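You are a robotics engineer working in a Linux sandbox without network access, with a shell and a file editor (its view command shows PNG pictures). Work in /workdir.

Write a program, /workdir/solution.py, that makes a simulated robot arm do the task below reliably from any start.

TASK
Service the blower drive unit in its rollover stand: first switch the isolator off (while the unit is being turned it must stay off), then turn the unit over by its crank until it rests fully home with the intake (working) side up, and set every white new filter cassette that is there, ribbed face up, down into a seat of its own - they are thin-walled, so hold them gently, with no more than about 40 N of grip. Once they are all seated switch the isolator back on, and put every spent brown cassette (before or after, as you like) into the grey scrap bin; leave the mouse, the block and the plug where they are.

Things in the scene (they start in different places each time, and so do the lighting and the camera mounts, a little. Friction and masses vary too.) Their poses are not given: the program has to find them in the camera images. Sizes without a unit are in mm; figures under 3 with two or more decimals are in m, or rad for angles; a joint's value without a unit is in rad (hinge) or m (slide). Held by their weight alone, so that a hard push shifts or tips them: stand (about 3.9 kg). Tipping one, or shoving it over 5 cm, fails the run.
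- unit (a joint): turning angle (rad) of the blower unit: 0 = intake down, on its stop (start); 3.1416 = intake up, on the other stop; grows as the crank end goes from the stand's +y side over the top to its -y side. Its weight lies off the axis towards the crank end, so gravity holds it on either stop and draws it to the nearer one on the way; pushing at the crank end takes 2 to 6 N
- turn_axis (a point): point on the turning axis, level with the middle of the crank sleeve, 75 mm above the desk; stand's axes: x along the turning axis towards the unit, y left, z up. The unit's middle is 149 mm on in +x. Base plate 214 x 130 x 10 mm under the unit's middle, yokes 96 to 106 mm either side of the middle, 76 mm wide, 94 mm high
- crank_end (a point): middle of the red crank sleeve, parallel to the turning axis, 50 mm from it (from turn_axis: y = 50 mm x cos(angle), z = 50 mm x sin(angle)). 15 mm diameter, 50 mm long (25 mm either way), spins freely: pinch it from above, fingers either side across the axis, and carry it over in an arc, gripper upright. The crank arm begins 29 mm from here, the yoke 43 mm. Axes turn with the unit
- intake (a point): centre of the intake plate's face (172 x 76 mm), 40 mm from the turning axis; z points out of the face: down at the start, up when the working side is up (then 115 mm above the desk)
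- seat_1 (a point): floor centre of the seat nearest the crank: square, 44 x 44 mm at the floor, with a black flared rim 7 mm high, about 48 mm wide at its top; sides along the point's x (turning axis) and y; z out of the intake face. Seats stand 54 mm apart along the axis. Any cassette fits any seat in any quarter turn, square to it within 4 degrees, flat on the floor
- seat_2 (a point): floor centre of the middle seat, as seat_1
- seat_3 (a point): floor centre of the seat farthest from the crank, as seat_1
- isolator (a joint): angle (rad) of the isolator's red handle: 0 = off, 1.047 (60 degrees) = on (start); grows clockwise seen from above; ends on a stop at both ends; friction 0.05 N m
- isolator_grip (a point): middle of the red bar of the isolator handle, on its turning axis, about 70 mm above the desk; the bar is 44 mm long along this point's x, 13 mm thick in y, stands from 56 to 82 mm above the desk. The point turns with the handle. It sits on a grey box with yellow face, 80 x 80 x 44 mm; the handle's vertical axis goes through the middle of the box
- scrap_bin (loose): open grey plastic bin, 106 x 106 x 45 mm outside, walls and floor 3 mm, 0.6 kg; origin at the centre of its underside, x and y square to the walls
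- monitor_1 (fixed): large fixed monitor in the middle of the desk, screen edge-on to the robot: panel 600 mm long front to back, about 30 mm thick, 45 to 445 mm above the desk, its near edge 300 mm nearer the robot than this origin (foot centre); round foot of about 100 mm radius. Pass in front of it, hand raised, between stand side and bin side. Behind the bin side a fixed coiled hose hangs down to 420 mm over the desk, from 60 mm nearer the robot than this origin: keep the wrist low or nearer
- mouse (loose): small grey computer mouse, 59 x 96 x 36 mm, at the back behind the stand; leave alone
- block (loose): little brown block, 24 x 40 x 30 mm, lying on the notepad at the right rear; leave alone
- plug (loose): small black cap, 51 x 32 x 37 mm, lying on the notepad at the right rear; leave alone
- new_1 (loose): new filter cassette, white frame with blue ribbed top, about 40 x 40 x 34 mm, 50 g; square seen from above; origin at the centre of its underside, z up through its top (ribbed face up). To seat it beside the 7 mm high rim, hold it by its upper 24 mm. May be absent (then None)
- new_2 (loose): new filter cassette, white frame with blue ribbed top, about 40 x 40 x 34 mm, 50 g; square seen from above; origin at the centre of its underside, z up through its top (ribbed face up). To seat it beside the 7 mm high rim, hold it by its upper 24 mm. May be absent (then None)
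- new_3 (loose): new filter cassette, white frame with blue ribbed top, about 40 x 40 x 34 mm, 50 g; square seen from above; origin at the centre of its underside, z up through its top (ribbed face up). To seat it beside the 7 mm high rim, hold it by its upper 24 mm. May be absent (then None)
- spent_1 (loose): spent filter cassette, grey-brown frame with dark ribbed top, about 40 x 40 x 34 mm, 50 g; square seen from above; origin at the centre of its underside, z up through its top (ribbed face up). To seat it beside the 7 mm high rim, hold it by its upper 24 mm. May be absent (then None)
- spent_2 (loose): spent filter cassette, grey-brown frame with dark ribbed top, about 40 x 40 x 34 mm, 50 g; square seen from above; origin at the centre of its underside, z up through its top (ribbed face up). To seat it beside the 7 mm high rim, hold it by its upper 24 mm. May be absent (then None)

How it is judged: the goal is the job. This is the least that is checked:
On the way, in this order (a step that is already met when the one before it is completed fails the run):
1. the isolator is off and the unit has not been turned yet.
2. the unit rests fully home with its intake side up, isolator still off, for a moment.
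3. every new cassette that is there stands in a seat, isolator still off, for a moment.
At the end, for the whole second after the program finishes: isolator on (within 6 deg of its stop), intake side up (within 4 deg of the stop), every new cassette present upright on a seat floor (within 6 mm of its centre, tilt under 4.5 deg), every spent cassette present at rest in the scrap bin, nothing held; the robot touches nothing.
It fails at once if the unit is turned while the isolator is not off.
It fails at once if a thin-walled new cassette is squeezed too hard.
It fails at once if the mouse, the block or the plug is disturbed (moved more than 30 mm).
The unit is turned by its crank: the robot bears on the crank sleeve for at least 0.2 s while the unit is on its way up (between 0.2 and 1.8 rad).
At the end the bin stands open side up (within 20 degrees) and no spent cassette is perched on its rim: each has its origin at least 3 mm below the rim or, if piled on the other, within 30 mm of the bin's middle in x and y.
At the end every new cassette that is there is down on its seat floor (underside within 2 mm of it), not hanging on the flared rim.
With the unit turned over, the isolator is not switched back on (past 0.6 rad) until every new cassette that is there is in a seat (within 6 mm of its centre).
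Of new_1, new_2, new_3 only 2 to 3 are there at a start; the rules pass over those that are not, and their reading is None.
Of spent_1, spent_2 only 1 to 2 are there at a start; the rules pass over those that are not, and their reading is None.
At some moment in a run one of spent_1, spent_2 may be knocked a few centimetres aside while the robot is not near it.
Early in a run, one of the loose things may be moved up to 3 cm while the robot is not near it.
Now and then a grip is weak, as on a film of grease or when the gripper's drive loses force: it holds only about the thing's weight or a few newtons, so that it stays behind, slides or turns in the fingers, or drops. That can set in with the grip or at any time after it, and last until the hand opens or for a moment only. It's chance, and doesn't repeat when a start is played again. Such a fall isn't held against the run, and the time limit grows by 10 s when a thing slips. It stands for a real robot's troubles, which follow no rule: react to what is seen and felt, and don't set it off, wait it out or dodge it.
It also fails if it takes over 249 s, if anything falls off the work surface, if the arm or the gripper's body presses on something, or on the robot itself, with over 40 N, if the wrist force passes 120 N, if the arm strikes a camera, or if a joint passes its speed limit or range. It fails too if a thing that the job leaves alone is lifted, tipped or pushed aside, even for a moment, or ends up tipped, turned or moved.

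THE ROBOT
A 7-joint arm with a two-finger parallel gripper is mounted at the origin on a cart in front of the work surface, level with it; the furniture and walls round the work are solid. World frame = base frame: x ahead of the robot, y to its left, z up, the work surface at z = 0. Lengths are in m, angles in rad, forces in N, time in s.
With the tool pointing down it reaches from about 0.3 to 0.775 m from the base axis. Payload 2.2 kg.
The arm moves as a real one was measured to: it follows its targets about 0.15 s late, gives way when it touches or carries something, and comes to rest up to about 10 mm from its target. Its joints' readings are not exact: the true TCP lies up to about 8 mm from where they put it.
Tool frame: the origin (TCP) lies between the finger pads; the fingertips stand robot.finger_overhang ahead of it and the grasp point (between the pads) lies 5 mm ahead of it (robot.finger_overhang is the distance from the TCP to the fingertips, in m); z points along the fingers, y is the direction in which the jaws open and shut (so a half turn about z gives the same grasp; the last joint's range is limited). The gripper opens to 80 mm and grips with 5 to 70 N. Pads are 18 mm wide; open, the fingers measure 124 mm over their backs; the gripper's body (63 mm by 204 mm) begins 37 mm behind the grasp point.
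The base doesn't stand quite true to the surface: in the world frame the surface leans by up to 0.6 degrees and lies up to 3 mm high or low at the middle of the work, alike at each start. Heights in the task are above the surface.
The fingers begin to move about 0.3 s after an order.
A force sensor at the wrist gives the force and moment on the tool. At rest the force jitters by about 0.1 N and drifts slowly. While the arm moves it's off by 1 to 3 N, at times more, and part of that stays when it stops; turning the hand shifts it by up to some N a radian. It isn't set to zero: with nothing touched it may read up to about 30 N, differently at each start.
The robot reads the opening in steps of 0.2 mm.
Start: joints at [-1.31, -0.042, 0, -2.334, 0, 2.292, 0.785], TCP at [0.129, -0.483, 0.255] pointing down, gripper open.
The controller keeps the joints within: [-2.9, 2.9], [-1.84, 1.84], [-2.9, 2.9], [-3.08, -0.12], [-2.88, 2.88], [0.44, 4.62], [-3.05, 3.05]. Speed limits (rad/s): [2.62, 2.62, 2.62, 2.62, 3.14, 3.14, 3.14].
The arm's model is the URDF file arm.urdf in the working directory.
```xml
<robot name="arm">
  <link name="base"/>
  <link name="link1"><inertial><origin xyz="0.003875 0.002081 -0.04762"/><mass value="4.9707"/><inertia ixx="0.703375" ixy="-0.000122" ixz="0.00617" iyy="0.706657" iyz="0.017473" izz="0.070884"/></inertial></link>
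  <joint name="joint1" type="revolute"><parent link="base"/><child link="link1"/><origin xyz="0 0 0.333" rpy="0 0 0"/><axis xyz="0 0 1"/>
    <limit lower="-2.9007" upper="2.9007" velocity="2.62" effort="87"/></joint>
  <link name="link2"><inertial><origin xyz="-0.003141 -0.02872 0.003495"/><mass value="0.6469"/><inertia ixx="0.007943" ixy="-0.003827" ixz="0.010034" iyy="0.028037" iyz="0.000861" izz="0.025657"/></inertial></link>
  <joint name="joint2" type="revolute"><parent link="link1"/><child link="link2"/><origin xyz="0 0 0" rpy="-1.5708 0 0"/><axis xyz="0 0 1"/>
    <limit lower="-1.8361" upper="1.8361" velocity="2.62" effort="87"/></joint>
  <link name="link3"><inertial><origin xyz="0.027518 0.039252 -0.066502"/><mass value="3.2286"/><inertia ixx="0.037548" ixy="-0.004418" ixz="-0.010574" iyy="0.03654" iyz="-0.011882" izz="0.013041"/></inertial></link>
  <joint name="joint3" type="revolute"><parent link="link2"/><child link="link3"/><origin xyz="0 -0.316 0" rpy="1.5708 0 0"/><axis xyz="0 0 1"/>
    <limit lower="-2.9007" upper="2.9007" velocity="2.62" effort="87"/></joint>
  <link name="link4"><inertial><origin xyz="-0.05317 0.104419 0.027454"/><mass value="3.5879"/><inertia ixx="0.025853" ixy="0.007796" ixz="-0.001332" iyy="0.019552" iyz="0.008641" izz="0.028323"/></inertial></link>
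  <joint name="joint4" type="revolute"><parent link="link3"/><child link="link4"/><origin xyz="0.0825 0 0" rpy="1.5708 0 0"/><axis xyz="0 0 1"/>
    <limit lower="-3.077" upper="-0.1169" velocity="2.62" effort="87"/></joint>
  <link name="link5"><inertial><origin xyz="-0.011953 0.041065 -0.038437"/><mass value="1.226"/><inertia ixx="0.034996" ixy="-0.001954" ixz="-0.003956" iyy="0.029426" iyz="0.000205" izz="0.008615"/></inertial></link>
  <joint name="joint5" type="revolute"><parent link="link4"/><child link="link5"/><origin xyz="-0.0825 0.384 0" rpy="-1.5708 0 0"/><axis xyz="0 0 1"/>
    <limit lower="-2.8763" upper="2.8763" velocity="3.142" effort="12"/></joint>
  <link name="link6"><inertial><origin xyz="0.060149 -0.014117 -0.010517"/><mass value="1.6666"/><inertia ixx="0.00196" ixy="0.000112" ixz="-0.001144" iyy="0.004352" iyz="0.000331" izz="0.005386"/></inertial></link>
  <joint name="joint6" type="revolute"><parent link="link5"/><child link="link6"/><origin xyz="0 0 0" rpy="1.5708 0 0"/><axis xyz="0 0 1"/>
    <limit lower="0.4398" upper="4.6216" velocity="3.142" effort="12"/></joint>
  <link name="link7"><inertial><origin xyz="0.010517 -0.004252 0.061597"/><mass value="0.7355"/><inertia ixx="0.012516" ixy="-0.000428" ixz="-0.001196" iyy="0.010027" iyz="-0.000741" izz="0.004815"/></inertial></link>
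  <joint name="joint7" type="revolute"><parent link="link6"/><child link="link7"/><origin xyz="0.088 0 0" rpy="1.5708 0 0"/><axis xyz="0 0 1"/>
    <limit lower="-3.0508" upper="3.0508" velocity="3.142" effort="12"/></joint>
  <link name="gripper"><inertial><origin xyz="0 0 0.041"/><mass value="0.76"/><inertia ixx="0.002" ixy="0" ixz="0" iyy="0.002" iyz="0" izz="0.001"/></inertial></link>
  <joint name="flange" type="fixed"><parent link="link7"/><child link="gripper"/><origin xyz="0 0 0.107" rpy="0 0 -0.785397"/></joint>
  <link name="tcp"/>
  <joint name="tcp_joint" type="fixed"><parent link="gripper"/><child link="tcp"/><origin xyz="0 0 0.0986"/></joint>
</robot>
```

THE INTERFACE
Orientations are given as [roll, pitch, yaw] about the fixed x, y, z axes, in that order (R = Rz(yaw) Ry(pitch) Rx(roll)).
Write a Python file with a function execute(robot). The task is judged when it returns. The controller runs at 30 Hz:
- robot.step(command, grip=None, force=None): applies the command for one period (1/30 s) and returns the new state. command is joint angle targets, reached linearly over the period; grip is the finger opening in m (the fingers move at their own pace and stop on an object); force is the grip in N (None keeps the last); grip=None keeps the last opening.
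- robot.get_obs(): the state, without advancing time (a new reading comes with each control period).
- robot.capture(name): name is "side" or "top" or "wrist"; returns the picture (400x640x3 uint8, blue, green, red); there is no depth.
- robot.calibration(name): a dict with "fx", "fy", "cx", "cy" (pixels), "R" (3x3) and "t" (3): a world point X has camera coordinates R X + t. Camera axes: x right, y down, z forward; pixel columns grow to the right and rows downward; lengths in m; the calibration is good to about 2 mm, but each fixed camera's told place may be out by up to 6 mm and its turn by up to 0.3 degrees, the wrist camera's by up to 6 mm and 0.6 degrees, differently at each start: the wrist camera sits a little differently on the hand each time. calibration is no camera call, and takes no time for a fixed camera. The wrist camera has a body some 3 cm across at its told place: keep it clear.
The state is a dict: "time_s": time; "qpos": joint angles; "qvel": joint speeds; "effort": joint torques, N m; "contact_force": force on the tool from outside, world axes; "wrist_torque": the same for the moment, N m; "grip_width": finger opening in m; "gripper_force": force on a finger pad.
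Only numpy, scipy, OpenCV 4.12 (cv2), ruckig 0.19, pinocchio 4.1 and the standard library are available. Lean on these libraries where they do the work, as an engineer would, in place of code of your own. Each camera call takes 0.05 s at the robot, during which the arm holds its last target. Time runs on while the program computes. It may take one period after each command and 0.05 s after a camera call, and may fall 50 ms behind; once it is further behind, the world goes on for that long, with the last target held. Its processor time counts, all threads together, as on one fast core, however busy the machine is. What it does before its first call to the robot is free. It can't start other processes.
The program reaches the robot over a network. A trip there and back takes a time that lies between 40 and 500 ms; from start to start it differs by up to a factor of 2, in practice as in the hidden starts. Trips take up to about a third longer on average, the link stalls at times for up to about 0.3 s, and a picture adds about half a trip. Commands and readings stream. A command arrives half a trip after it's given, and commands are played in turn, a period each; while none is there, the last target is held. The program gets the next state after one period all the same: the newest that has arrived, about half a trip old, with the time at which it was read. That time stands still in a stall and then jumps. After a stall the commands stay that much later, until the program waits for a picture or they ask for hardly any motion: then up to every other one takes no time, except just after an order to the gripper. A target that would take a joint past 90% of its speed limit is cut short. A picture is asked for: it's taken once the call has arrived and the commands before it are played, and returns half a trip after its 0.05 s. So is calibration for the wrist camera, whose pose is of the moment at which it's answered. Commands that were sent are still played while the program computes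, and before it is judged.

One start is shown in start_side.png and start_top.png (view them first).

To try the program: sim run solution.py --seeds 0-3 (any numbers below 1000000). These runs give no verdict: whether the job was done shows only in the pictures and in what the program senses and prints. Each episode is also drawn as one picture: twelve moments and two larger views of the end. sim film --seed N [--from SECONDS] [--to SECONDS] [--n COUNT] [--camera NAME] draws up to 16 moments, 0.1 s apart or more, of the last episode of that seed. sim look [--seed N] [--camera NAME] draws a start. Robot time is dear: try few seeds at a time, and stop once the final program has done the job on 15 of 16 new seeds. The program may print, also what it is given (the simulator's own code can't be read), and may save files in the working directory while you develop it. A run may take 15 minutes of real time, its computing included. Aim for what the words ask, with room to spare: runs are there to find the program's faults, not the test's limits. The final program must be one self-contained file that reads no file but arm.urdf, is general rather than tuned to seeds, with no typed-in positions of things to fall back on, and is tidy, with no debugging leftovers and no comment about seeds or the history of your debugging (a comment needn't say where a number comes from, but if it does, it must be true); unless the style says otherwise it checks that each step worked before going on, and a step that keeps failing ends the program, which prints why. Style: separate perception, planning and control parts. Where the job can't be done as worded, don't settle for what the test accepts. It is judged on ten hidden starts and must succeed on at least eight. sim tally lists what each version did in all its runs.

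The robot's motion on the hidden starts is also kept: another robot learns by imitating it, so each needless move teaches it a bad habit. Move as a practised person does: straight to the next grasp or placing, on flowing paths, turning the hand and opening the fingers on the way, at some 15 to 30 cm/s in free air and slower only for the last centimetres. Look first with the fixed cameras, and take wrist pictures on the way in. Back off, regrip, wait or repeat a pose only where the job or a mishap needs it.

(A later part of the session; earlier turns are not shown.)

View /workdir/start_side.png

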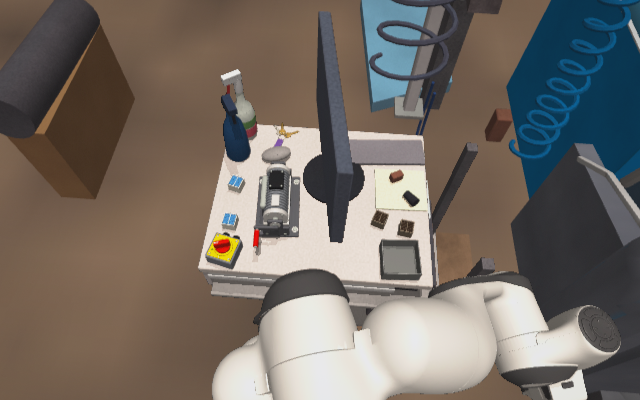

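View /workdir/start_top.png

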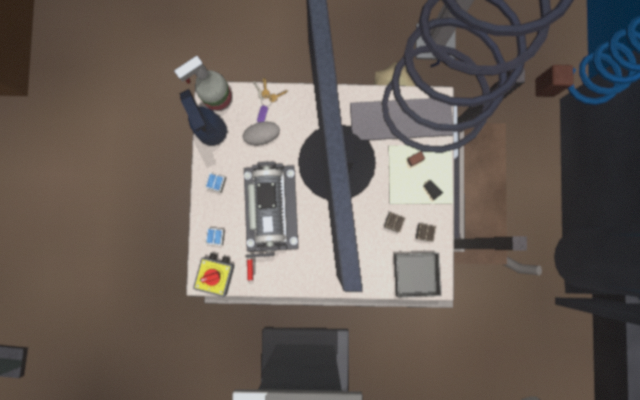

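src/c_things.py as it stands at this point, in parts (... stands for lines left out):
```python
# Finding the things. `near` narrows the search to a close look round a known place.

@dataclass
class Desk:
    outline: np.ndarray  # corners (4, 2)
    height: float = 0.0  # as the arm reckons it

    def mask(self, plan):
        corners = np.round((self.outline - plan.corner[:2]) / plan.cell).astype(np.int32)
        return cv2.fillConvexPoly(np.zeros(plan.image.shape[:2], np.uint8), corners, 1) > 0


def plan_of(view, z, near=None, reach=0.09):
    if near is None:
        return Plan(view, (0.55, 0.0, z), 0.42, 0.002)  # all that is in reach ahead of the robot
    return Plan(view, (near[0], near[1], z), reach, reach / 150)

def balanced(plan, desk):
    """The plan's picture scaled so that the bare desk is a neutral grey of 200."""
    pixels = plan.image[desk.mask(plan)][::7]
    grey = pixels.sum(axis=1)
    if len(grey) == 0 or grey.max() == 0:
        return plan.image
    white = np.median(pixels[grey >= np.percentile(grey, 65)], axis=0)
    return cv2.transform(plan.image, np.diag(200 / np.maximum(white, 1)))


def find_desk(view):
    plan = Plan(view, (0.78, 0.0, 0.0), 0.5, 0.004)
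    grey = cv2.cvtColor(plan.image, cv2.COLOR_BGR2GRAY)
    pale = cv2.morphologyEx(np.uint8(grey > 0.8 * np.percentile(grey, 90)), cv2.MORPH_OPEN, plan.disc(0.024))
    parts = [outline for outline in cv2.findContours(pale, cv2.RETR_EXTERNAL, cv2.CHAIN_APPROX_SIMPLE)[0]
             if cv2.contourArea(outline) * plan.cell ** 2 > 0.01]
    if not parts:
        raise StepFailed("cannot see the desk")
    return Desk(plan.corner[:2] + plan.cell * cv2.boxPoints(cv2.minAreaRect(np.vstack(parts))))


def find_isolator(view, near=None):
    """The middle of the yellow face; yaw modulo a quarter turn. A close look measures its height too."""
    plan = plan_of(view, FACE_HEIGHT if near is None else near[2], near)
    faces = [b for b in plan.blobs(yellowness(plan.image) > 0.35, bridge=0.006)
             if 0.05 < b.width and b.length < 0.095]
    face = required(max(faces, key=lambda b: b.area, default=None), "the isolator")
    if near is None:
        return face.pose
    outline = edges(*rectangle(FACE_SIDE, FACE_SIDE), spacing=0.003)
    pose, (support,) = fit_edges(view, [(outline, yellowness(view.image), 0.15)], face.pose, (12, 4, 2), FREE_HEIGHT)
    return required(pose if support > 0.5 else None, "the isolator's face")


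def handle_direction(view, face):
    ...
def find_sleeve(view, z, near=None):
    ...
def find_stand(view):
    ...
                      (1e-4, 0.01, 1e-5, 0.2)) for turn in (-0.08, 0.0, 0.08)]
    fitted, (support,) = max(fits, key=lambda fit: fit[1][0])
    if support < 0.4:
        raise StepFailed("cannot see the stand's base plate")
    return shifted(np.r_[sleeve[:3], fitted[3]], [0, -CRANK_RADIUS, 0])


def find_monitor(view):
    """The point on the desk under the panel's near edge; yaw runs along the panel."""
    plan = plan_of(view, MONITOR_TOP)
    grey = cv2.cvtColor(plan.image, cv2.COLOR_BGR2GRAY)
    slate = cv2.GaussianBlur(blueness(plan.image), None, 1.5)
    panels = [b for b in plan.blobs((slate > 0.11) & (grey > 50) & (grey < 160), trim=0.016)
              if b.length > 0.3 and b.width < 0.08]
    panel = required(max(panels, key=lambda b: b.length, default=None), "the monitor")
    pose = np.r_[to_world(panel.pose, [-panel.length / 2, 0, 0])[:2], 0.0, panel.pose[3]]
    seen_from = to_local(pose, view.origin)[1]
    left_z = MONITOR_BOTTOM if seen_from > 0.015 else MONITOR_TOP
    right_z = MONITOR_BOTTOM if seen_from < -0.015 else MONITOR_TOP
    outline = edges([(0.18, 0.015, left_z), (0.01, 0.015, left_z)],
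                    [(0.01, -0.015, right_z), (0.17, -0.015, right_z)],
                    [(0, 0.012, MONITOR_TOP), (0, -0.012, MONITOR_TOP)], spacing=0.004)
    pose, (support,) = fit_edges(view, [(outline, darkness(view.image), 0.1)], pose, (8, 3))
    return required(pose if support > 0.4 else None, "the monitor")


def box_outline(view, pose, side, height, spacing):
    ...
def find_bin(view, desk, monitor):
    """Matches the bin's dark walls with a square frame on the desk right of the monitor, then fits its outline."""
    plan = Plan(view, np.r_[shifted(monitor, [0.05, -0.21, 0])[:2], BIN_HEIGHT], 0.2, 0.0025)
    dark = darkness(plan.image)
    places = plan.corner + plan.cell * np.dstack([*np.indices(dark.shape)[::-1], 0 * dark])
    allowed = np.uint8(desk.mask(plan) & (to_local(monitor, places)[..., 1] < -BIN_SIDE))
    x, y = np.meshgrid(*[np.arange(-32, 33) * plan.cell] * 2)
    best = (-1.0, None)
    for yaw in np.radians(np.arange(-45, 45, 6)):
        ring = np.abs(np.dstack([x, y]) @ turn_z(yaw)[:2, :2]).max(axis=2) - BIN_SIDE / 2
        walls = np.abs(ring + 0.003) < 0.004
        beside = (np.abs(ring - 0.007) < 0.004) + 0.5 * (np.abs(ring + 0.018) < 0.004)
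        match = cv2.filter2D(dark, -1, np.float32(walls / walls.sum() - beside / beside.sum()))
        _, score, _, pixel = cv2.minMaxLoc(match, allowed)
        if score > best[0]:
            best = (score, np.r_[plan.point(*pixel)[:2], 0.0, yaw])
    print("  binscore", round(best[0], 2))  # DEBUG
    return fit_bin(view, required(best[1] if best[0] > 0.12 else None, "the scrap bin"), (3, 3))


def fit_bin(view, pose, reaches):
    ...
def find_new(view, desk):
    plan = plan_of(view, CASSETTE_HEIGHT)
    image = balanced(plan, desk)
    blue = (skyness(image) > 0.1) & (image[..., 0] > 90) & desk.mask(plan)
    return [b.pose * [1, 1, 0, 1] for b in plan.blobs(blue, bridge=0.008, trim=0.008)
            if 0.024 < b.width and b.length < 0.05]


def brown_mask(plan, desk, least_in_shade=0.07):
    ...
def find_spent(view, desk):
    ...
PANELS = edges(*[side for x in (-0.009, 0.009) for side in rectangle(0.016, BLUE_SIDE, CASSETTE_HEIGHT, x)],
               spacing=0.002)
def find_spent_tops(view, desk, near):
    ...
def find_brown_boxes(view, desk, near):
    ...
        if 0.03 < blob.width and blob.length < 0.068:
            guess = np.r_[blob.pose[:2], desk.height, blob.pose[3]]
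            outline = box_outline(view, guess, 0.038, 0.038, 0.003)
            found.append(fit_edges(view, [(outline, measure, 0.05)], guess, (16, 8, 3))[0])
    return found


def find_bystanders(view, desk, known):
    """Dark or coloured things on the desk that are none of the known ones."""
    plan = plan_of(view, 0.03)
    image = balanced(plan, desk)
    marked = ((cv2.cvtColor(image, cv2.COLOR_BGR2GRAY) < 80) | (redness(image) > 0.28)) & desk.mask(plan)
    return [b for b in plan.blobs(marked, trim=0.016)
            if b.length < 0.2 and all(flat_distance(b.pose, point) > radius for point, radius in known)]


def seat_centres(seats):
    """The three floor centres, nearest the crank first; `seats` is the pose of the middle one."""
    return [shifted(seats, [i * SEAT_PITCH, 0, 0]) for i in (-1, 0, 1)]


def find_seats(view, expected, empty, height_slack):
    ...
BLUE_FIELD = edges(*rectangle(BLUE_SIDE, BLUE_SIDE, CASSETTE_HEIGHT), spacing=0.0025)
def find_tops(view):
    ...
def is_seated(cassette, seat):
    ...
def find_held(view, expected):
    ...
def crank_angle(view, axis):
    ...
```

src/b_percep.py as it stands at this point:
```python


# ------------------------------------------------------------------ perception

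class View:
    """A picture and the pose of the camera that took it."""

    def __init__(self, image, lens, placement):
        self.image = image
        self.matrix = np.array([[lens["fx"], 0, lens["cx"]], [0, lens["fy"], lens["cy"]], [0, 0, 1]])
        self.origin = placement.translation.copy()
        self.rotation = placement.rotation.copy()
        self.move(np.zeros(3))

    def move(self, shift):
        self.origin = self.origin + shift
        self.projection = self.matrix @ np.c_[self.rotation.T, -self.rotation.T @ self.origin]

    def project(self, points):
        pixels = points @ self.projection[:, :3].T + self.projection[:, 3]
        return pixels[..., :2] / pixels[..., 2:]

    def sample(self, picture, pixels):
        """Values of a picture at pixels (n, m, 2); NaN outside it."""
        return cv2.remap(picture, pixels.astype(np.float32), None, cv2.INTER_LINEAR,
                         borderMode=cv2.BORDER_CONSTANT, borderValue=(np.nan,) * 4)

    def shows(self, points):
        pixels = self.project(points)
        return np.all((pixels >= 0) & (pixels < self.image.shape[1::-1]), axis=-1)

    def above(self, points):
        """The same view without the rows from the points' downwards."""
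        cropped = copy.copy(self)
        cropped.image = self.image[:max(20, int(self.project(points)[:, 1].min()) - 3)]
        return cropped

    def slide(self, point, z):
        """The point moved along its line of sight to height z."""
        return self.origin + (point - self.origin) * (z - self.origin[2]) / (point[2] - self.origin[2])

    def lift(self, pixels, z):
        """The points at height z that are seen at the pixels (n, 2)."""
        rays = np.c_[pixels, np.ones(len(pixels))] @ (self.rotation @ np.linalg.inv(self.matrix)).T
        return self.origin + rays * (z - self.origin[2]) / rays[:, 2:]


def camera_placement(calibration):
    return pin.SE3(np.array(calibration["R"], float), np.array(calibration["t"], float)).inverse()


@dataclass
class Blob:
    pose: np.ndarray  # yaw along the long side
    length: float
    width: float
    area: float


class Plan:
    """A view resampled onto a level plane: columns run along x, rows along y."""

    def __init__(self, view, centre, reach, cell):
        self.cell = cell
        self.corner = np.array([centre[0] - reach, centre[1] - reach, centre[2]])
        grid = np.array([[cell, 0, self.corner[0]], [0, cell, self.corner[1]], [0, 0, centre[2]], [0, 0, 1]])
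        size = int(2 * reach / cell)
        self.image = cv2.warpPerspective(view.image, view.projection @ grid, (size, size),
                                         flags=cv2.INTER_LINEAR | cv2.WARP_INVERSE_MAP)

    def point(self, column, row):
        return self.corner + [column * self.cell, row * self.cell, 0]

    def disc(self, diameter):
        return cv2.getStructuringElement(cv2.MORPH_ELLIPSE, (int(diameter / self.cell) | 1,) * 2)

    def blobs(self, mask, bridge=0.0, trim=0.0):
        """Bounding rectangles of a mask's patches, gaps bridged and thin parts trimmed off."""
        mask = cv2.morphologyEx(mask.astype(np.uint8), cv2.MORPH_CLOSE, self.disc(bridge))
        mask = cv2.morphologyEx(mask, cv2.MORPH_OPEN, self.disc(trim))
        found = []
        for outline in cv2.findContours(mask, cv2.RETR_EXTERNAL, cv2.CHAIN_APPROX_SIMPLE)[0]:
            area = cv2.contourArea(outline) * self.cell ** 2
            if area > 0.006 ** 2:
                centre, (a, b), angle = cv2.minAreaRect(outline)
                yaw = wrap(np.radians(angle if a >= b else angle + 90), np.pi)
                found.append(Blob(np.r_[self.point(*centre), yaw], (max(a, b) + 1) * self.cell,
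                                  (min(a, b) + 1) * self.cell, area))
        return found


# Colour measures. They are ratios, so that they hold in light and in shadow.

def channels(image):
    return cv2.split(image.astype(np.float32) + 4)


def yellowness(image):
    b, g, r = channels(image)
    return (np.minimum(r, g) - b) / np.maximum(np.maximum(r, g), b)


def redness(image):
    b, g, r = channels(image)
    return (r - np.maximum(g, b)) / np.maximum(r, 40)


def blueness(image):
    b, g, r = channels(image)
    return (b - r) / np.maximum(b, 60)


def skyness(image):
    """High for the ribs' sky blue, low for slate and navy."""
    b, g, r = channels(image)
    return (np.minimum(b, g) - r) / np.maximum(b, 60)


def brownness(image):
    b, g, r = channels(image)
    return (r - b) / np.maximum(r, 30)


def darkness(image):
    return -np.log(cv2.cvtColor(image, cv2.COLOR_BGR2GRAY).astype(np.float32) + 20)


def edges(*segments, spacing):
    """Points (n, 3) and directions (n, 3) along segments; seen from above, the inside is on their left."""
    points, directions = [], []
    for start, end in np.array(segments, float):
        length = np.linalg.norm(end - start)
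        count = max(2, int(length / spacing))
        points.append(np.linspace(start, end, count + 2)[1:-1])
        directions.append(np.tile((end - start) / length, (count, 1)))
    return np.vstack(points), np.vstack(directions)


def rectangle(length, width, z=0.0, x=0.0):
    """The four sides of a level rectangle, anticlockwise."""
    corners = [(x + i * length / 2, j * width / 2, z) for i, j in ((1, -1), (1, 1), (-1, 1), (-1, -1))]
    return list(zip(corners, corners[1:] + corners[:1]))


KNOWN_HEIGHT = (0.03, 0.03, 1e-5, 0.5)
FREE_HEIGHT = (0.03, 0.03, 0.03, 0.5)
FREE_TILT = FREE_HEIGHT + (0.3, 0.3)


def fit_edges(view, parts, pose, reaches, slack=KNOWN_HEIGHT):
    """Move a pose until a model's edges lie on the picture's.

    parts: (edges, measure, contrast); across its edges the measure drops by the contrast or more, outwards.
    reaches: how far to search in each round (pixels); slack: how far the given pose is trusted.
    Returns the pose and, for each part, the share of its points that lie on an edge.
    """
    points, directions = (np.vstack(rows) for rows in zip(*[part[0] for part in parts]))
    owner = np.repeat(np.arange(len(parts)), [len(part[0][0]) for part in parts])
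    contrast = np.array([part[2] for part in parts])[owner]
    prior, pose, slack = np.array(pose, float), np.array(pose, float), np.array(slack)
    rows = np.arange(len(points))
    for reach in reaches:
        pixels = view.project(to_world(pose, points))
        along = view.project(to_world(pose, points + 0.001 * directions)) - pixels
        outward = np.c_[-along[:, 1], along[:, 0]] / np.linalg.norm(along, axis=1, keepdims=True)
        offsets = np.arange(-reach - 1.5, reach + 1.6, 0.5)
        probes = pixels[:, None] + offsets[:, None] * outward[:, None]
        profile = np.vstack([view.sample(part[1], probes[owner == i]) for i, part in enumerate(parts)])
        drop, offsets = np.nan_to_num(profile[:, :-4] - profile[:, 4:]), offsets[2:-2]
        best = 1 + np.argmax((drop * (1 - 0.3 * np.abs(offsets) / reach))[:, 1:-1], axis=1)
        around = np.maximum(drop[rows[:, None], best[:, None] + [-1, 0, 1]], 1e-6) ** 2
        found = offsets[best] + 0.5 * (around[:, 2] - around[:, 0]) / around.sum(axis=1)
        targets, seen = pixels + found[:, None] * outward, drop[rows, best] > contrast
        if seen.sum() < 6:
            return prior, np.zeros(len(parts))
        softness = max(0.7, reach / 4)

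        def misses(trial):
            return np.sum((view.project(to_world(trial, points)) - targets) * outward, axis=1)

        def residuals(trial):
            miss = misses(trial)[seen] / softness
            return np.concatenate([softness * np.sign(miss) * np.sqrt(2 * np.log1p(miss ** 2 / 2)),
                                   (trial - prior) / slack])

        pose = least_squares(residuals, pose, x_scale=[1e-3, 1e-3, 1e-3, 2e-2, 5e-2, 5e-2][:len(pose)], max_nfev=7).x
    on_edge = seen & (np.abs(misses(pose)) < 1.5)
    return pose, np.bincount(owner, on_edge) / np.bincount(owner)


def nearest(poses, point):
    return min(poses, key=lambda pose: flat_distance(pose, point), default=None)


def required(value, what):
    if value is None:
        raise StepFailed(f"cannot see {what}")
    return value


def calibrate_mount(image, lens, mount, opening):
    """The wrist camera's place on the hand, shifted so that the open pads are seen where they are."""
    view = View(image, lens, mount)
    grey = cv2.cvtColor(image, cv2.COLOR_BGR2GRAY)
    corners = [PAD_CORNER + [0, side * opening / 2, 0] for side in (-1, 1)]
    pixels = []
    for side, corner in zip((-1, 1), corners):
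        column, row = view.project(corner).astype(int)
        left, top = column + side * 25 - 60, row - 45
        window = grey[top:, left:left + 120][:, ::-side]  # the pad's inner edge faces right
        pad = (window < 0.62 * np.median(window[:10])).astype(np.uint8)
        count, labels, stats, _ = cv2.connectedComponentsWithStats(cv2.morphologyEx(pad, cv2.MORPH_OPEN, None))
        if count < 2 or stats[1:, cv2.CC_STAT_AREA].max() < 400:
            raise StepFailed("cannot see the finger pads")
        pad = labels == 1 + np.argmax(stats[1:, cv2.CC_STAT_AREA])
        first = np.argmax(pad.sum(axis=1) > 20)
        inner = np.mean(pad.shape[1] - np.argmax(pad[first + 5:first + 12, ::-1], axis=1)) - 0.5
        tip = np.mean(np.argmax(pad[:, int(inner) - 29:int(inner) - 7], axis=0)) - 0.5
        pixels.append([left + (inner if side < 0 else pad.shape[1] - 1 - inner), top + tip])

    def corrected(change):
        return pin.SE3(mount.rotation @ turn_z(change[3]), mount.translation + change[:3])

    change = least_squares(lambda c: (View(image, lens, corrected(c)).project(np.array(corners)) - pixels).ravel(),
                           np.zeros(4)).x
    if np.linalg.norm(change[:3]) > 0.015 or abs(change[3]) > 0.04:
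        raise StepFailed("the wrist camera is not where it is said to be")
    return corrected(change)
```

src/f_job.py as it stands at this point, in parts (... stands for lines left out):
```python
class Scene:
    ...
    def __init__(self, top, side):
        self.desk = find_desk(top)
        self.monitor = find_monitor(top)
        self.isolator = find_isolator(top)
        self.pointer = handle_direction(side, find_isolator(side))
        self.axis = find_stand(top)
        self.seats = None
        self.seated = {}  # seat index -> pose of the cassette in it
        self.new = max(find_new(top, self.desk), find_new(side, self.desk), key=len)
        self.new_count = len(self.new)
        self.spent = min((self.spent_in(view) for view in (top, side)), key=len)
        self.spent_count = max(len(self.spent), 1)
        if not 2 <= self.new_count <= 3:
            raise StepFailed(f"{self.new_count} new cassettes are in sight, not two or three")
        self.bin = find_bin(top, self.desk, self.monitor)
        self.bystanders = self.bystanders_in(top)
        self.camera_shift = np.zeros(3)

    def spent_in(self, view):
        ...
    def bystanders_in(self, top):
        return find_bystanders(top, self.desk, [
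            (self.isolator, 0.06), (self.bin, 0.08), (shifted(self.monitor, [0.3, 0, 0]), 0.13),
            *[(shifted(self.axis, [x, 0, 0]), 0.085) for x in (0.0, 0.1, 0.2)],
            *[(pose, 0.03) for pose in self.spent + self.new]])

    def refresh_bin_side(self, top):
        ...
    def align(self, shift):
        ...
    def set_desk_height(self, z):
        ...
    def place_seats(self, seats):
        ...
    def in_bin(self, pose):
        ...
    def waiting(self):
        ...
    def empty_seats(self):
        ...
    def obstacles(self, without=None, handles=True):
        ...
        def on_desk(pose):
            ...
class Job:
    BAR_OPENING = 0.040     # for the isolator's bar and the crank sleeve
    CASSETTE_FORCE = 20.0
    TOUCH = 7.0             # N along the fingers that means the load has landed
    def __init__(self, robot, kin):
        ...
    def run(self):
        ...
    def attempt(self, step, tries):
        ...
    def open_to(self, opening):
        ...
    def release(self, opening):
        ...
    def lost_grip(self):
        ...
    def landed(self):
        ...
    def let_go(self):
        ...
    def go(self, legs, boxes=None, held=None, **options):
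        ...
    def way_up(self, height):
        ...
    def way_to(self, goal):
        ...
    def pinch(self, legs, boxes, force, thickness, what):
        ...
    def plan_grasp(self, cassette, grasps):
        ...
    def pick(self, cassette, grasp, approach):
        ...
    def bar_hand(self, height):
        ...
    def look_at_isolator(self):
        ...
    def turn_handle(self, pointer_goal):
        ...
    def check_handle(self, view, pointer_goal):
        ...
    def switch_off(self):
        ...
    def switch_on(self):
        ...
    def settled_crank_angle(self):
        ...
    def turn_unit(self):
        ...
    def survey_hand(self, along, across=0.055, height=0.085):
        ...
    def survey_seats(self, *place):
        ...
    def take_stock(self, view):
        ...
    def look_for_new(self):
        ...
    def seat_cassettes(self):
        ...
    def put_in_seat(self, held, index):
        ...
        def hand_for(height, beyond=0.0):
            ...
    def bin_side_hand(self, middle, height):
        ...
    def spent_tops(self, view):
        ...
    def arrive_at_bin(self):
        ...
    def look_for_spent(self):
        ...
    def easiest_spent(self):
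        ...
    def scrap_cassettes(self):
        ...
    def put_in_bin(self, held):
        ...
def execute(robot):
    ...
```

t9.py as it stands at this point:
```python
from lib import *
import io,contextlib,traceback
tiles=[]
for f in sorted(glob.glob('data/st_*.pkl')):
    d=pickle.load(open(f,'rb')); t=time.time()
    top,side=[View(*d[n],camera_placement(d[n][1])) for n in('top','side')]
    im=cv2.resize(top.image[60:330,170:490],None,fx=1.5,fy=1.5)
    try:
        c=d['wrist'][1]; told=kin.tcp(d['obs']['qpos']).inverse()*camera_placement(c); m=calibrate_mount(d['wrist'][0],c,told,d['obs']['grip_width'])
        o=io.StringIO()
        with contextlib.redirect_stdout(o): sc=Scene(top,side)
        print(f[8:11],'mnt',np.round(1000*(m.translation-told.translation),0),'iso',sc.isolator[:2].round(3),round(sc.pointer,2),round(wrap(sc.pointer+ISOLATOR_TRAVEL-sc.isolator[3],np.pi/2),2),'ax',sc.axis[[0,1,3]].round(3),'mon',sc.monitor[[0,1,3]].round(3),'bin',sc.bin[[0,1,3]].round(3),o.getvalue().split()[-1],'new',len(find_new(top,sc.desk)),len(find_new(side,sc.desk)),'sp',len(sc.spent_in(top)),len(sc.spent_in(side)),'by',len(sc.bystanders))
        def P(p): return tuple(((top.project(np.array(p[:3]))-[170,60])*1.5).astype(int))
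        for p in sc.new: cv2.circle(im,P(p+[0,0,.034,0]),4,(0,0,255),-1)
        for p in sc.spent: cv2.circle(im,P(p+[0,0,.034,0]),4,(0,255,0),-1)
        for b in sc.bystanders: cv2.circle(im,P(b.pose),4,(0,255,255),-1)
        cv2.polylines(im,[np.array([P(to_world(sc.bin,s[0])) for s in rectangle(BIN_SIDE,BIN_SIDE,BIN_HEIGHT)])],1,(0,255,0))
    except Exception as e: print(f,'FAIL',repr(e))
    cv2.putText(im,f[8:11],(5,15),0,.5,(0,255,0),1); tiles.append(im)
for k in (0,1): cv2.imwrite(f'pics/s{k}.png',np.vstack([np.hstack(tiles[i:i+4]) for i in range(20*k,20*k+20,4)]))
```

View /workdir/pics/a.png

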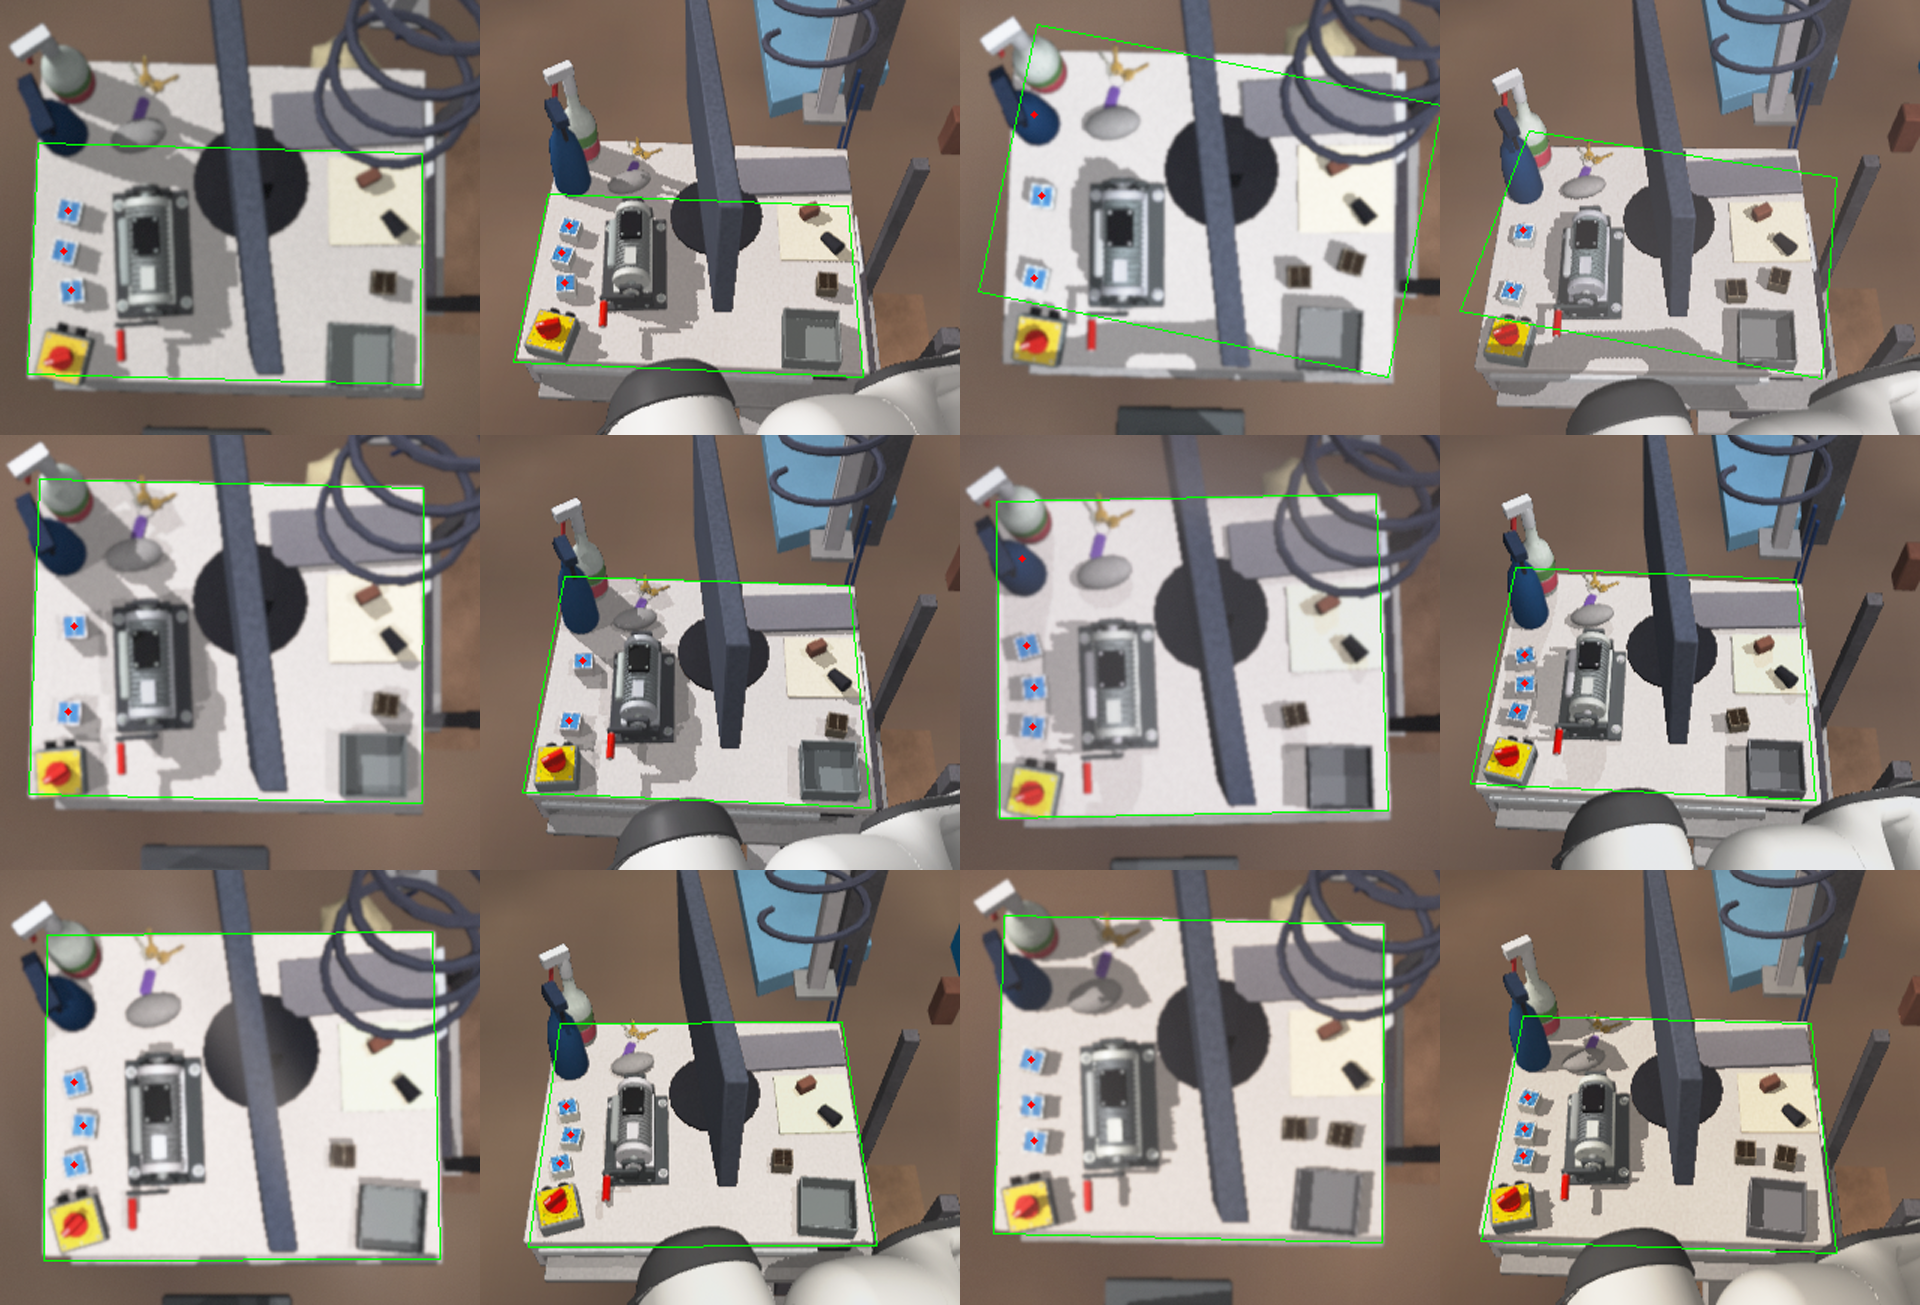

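```bash
cd /workdir && python - <<'E'
def sub(f,a,b):
    s=open(f).read(); assert s.count(a)==1,(f,a,s.count(a)); open(f,'w').write(s.replace(a,b))
def between(f,a,b,new):
    s=open(f).read(); i=s.index(a); j=s.index(b,i); open(f,'w').write(s[:i]+new+s[j:])
f='src/c_things.py'
between(f,'def find_desk(view):','def find_isolator','''def find_desk(view):
    """The pale patches, sunlit or in shade, that are not the brown floor."""
    plan = Plan(view, (0.78, 0.0, 0.0), 0.5, 0.004)
    grey = cv2.cvtColor(plan.image, cv2.COLOR_BGR2GRAY)
    white, brown = np.percentile(grey, 90), brownness(plan.image)
    lit = grey > 0.8 * white
    pale = lit | ((grey > 0.5 * white) & (brown < np.median(brown[lit]) + 0.07))
    count, labels = cv2.connectedComponents(cv2.morphologyEx(np.uint8(pale), cv2.MORPH_OPEN, plan.disc(0.032)))
    parts = [i for i in range(1, count) if np.sum(lit[labels == i]) * plan.cell ** 2 > 0.01]
    if not parts:
        raise StepFailed("cannot see the desk")
    outline = cv2.boxPoints(cv2.minAreaRect(cv2.findNonZero(np.uint8(np.isin(labels, parts)))))
    return Desk(plan.corner[:2] + plan.cell * outline)


''')
between(f,'def find_monitor(view):','    seen_from = ','''def find_monitor(view, desk):
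    """The point on the desk under the panel's near edge; yaw runs along the panel."""
    plan = plan_of(view, MONITOR_TOP)
    grey = cv2.cvtColor(plan.image, cv2.COLOR_BGR2GRAY)
    on_desk = view.project(np.c_[desk.outline, np.zeros(4)])
    over_desk = Desk(view.lift(on_desk, MONITOR_TOP)[:, :2]).mask(plan)
    white = np.percentile(grey[over_desk], 80)
    tint = np.median(blueness(plan.image)[over_desk & (grey >= white)])
    slate = cv2.GaussianBlur(blueness(plan.image), None, 1.5) > tint + 0.1
    panels = [b for b in plan.blobs(slate & over_desk & (grey > 0.22 * white), trim=0.016)
              if b.length > 3 * b.width and b.width < 0.06]
    panel = required(max(panels, key=lambda b: b.length, default=None), "the monitor").pose
    # Glare washes the colour out, so the near edge is where the darkness ends.
    dark = darkness(view.image) - brownness(view.image)
    steps = np.arange(0, -0.45, -0.002)
    line = to_world(panel, np.stack(np.broadcast_arrays(steps[:, None], [-0.005, 0, 0.005], 0.0), axis=-1))
    profile = np.nan_to_num(view.sample(dark, view.project(line)).mean(axis=1), nan=0.0)
    end = np.argmax(profile < -np.log(0.6 * white + 20) + tint)
    pose = np.r_[to_world(panel, [steps[end], 0, 0])[:2], 0.0, panel[3]]
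''')
sub(f,'''    blue = (skyness(image) > 0.1) & (image[..., 0] > 90) & desk.mask(plan)
''','''    too_large = cv2.morphologyEx(np.uint8(blueness(image) > 0.15), cv2.MORPH_OPEN, plan.disc(0.056)) > 0
    blue = (skyness(image) > 0.1) & (image[..., 0] > 90) & desk.mask(plan) & ~too_large
''')
between(f,'def find_bystanders(','def seat_centres','''def find_bystanders(view, desk, monitor, known):
    """Dark or coloured things on the desk that are none of the known ones."""
    plan = plan_of(view, 0.03)
    image = balanced(plan, desk)
    marked = (cv2.cvtColor(image, cv2.COLOR_BGR2GRAY) < 80) | (redness(image) > 0.28) | (blueness(image) > 0.3)
    panel = to_world(monitor, list(itertools.product((-0.01, 0.6), (-0.02, 0.02), (MONITOR_BOTTOM, MONITOR_TOP))))
    hidden = plan.inside(view.lift(view.project(panel), 0.03))
    return [b for b in plan.blobs(marked & desk.mask(plan) & ~hidden, trim=0.016)
            if b.length < 0.2 and all(flat_distance(b.pose, point) > radius for point, radius in known)]


''')
sub(f,'''
    def mask(self, plan):
        corners = np.round((self.outline - plan.corner[:2]) / plan.cell).astype(np.int32)
        return cv2.fillConvexPoly(np.zeros(plan.image.shape[:2], np.uint8), corners, 1) > 0
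''','')
sub(f,'''    on_desk = view.project(np.c_[desk.outline, np.zeros(4)])
    over_desk = Desk(view.lift(on_desk, MONITOR_TOP)[:, :2]).mask(plan)
''','''    over_desk = plan.inside(view.lift(view.project(np.c_[desk.outline, np.zeros(4)]), MONITOR_TOP))
''')
s=open(f).read().replace('desk.mask(plan)','plan.inside(desk.outline)'); open(f,'w').write(s)
f='src/b_percep.py'
sub(f,'''    def disc(self, diameter):''','''    def inside(self, points):
        """The mask of the points' convex hull."""
        hull = cv2.convexHull(np.int32(np.round((points[:, :2] - self.corner[:2]) / self.cell)))
        return cv2.fillConvexPoly(np.zeros(self.image.shape[:2], np.uint8), hull, 1) > 0

    def disc(self, diameter):''')
f='src/f_job.py'
sub(f,'find_monitor(top)','find_monitor(top, self.desk)')
sub(f,'find_bystanders(top, self.desk, [','find_bystanders(top, self.desk, self.monitor, [')
E
sed -i "s/'by',len(sc.bystanders))/'by',len(sc.bystanders),[(b.pose[:2].round(2).tolist(),round(b.length,2),round(b.width,3)) for b in sc.bystanders if b.pose[1]>0.15],np.r_[sc.desk.outline.min(0),sc.desk.outline.max(0)].round(2))/; s/'mnt',np.round(1000\*(m.translation-told.translation),0),//; s/'iso',sc.isolator\[:2\].round(3),round(sc.pointer,2),//" t9.py; python t9.py
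```

```text
100 0.02 ax [0.452 0.062 0.034] mon [ 0.436 -0.113  0.136] bin [ 0.447 -0.28  -0.02 ] 0.42 new 2 2 sp 1 1 by 5 [([0.82, 0.23], 0.13, 0.102)] [ 0.36 -0.4   0.93  0.28]
101 0.01 ax [0.446 0.066 0.053] mon [ 0.439 -0.104  0.133] bin [ 0.438 -0.302  0.068] 0.49 new 2 2 sp 2 2 by 5 [([0.82, 0.24], 0.13, 0.094)] [ 0.36 -0.39  0.93  0.28]
102 -0.05 ax [0.459 0.07  0.061] mon [ 0.444 -0.102  0.139] bin [ 0.451 -0.295 -0.02 ] 0.34 new 2 2 sp 1 2 by 4 [([0.83, 0.24], 0.14, 0.098)] [ 0.38 -0.38  0.94  0.29]
103 0.01 ax [0.447 0.081 0.034] mon [ 0.44  -0.094  0.139] bin [ 0.453 -0.288  0.094] 0.48 new 2 2 sp 2 2 by 6 [([0.83, 0.25], 0.15, 0.099)] [ 0.37 -0.38  0.93  0.3 ]
104 -0.0 ax [0.448 0.075 0.023] mon [ 0.434 -0.103  0.139] bin [ 0.431 -0.296 -0.027] 0.43 new 3 3 sp 2 1 by 9 [([0.81, 0.24], 0.13, 0.096)] [ 0.36 -0.42  0.92  0.28]
105 0.02 ax [ 0.458  0.091 -0.014] mon [ 0.442 -0.096  0.134] bin [ 0.452 -0.271  0.029] 0.47 new 2 2 sp 2 2 by 5 [([0.84, 0.24], 0.14, 0.106)] [ 0.37 -0.38  0.94  0.3 ]
106 -0.14 ax [0.442 0.069 0.024] mon [ 0.435 -0.108  0.138] bin [ 0.439 -0.292  0.091] 0.38 new 2 2 sp 1 1 by 9 [([0.82, 0.23], 0.13, 0.102)] [ 0.36 -0.41  0.92  0.28]
107 -0.01 ax [0.451 0.063 0.075] mon [ 0.439 -0.107  0.133] bin [ 0.445 -0.29   0.094] 0.37 new 2 2 sp 1 1 by 7 [([0.83, 0.23], 0.15, 0.096)] [ 0.37 -0.4   0.93  0.28]
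108 0.02 ax [0.452 0.062 0.055] mon [ 0.44  -0.108  0.134] bin [ 0.444 -0.3   -0.092] 0.41 new 3 3 sp 2 2 by 8 [([0.37, 0.27], 0.03, 0.018), ([0.84, 0.23], 0.16, 0.101)] [ 0.36 -0.4   0.93  0.28]
109 -0.02 ax [0.452 0.062 0.06 ] mon [ 0.435 -0.112  0.131] bin [ 0.438 -0.299 -0.013] 0.47 new 3 3 sp 1 1 by 6 [([0.37, 0.26], 0.02, 0.018), ([0.82, 0.23], 0.14, 0.097)] [ 0.36 -0.4   0.92  0.27]
110 0.01 ax [0.439 0.066 0.075] mon [ 0.429 -0.105  0.135] bin [ 0.423 -0.275 -0.04 ] 0.23 new 3 3 sp 1 1 by 8 [([0.82, 0.23], 0.14, 0.097)] [ 0.36 -0.39  0.93  0.29]
111 -0.02 ax [0.446 0.057 0.071] mon [ 0.438 -0.108  0.134] bin [ 0.451 -0.284  0.052] 0.46 new 3 3 sp 1 1 by 7 [([0.86, 0.21], 0.03, 0.018), ([0.81, 0.23], 0.09, 0.09)] [ 0.37 -0.39  0.93  0.28]
112 -0.05 ax [0.448 0.083 0.01 ] mon [ 0.439 -0.099  0.138] bin [ 0.452 -0.277  0.018] 0.42 new 2 2 sp 1 1 by 8 [([0.37, 0.28], 0.02, 0.018), ([0.37, 0.25], 0.03, 0.018), ([0.83, 0.25], 0.14, 0.099)] [ 0.36 -0.38  0.93  0.29]
113 -0.0 ax [ 0.452  0.089 -0.046] mon [ 0.445 -0.101  0.135] bin [ 0.456 -0.275  0.049] 0.43 new 3 3 sp 1 1 by 6 [([0.82, 0.25], 0.12, 0.076), ([0.87, 0.21], 0.06, 0.03)] [ 0.37 -0.38  0.94  0.29]
114 -0.02 ax [0.451 0.062 0.076] mon [ 0.43  -0.108  0.134] bin [ 0.432 -0.305  0.089] 0.43 new 3 3 sp 2 2 by 8 [([0.36, 0.27], 0.02, 0.017), ([0.82, 0.23], 0.15, 0.1)] [ 0.36 -0.39  0.92  0.28]
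115 -0.0 ax [0.447 0.06  0.062] mon [ 0.436 -0.104  0.131] bin [ 0.446 -0.289 -0.059] 0.42 new 3 3 sp 1 1 by 5 [([0.83, 0.24], 0.15, 0.101)] [ 0.36 -0.39  0.93  0.28]
116 -0.0 ax [0.443 0.071 0.066] mon [ 0.437 -0.099  0.133] bin [ 0.448 -0.272 -0.011] 0.44 new 3 3 sp 1 1 by 4 [([0.82, 0.24], 0.13, 0.1)] [ 0.36 -0.38  0.92  0.29]
117 -0.02 ax [0.439 0.074 0.021] mon [ 0.426 -0.102  0.136] bin [ 0.437 -0.269 -0.032] 0.33 new 2 2 sp 2 2 by 5 [([0.8, 0.25], 0.11, 0.074)] [ 0.36 -0.39  0.92  0.29]
118 0.05 ax [0.447 0.077 0.008] mon [ 0.436 -0.103  0.135] bin [ 0.436 -0.276 -0.017] 0.51 new 3 3 sp 2 2 by 9 [([0.37, 0.27], 0.03, 0.018), ([0.83, 0.24], 0.14, 0.098)] [ 0.36 -0.39  0.92  0.28]
119 -0.01 ax [0.459 0.075 0.075] mon [ 0.439 -0.099  0.136] bin [ 0.447 -0.297  0.084] 0.44 new 2 2 sp 1 1 by 7 [([0.37, 0.28], 0.02, 0.017), ([0.37, 0.26], 0.03, 0.018), ([0.83, 0.24], 0.14, 0.101)] [ 0.36 -0.38  0.93  0.29]
120 -0.01 ax [0.456 0.055 0.066] mon [ 0.437 -0.11   0.137] bin [ 0.452 -0.31   0.047] 0.51 new 3 3 sp 2 2 by 6 [([0.82, 0.23], 0.14, 0.097)] [ 0.36 -0.39  0.93  0.28]
121 0.02 ax [0.448 0.07  0.021] mon [ 0.434 -0.108  0.13 ] bin [ 0.452 -0.276 -0.029] 0.45 new 3 3 sp 2 2 by 5 [([0.82, 0.23], 0.13, 0.102)] [ 0.36 -0.4   0.92  0.28]
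122 0.05 ax [0.44  0.062 0.071] mon [ 0.434 -0.107  0.136] bin [ 0.434 -0.293  0.013] 0.36 new 3 3 sp 2 2 by 7 [([0.36, 0.26], 0.03, 0.018), ([0.82, 0.23], 0.14, 0.097)] [ 0.36 -0.39  0.92  0.28]
data/st_123.pkl FAIL StepFailed('cannot see the scrap bin')
124 0.03 ax [0.465 0.066 0.034] mon [ 0.446 -0.104  0.135] bin [ 0.458 -0.274 -0.07 ] 0.4 new 3 3 sp 1 1 by 6 [([0.84, 0.24], 0.15, 0.1)] [ 0.38 -0.39  0.94  0.28]
125 0.0 ax [0.45  0.057 0.078] mon [ 0.435 -0.106  0.139] bin [ 0.444 -0.276 -0.017] 0.37 new 3 3 sp 2 2 by 7 [([0.92, 0.26], 0.02, 0.017), ([0.8, 0.24], 0.11, 0.077), ([0.87, 0.21], 0.07, 0.034)] [ 0.36 -0.4   0.93  0.28]
126 0.01 ax [0.443 0.065 0.076] mon [ 0.441 -0.107  0.138] bin [ 0.455 -0.279 -0.042] 0.42 new 3 3 sp 2 2 by 6 [([0.83, 0.23], 0.15, 0.097)] [ 0.37 -0.39  0.93  0.28]
127 0.0 ax [0.447 0.078 0.004] mon [ 0.437 -0.101  0.135] bin [ 0.447 -0.28   0.07 ] 0.43 new 2 2 sp 2 2 by 6 [([0.81, 0.25], 0.11, 0.075), ([0.87, 0.21], 0.05, 0.025)] [ 0.37 -0.38  0.93  0.29]
128 0.02 ax [0.458 0.064 0.06 ] mon [ 0.437 -0.106  0.142] bin [ 0.451 -0.296  0.031] 0.63 new 2 2 sp 2 2 by 5 [([0.82, 0.24], 0.13, 0.096)] [ 0.36 -0.39  0.93  0.28]
129 -0.02 ax [0.438 0.071 0.035] mon [ 0.436 -0.106  0.142] bin [ 0.435 -0.281  0.046] 0.49 new 3 3 sp 2 3 by 6 [([0.82, 0.24], 0.14, 0.1)] [ 0.36 -0.39  0.93  0.28]
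130 -0.02 ax [0.458 0.075 0.05 ] mon [ 0.44  -0.101  0.141] bin [ 0.45  -0.295 -0.054] 0.45 new 3 3 sp 2 2 by 7 [([0.37, 0.27], 0.05, 0.018), ([0.83, 0.24], 0.14, 0.097)] [ 0.36 -0.38  0.93  0.29]
131 -0.01 ax [ 0.445  0.076 -0.01 ] mon [ 0.438 -0.107  0.138] bin [ 0.445 -0.273 -0.095] 0.42 new 2 2 sp 1 1 by 6 [([0.83, 0.24], 0.15, 0.097)] [ 0.38 -0.39  0.93  0.29]
132 -0.05 ax [0.448 0.06  0.059] mon [ 0.442 -0.11   0.14 ] bin [ 0.448 -0.306 -0.015] 0.43 new 3 3 sp 1 1 by 5 [([0.82, 0.23], 0.1, 0.088)] [ 0.37 -0.39  0.93  0.28]
data/st_133.pkl FAIL StepFailed('4 new cassettes are in sight, not two or three')
134 0.0 ax [0.458 0.064 0.036] mon [ 0.437 -0.111  0.135] bin [ 0.445 -0.305 -0.066] 0.45 new 3 3 sp 1 1 by 5 [([0.83, 0.23], 0.13, 0.094)] [ 0.37 -0.4   0.93  0.27]
135 0.01 ax [0.446 0.063 0.064] mon [ 0.436 -0.108  0.139] bin [ 0.441 -0.285 -0.067] 0.31 new 3 3 sp 2 2 by 7 [([0.81, 0.24], 0.12, 0.076), ([0.86, 0.2], 0.06, 0.028)] [ 0.36 -0.39  0.93  0.28]
136 0.02 ax [0.446 0.082 0.015] mon [ 0.441 -0.098  0.14 ] bin [ 0.457 -0.271  0.04 ] 0.39 new 2 2 sp 1 1 by 7 [([0.38, 0.28], 0.02, 0.017), ([0.83, 0.25], 0.14, 0.097)] [ 0.37 -0.38  0.93  0.29]
137 -0.01 ax [ 0.448  0.087 -0.028] mon [ 0.432 -0.102  0.137] bin [ 0.44  -0.282  0.044] 0.48 new 2 2 sp 1 1 by 7 [([0.83, 0.24], 0.15, 0.101)] [ 0.36 -0.38  0.92  0.29]
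138 -0.01 ax [0.453 0.056 0.071] mon [ 0.439 -0.11   0.139] bin [ 0.455 -0.304 -0.018] 0.46 new 2 2 sp 2 2 by 4 [([0.81, 0.24], 0.11, 0.075)] [ 0.37 -0.4   0.93  0.28]
139 0.07 ax [ 0.456  0.077 -0.013] mon [ 0.441 -0.108  0.138] bin [ 0.456 -0.279  0.092] 0.53 new 2 2 sp 1 1 by 6 [([0.81, 0.24], 0.11, 0.077), ([0.87, 0.2], 0.06, 0.032)] [ 0.37 -0.39  0.93  0.28]
```

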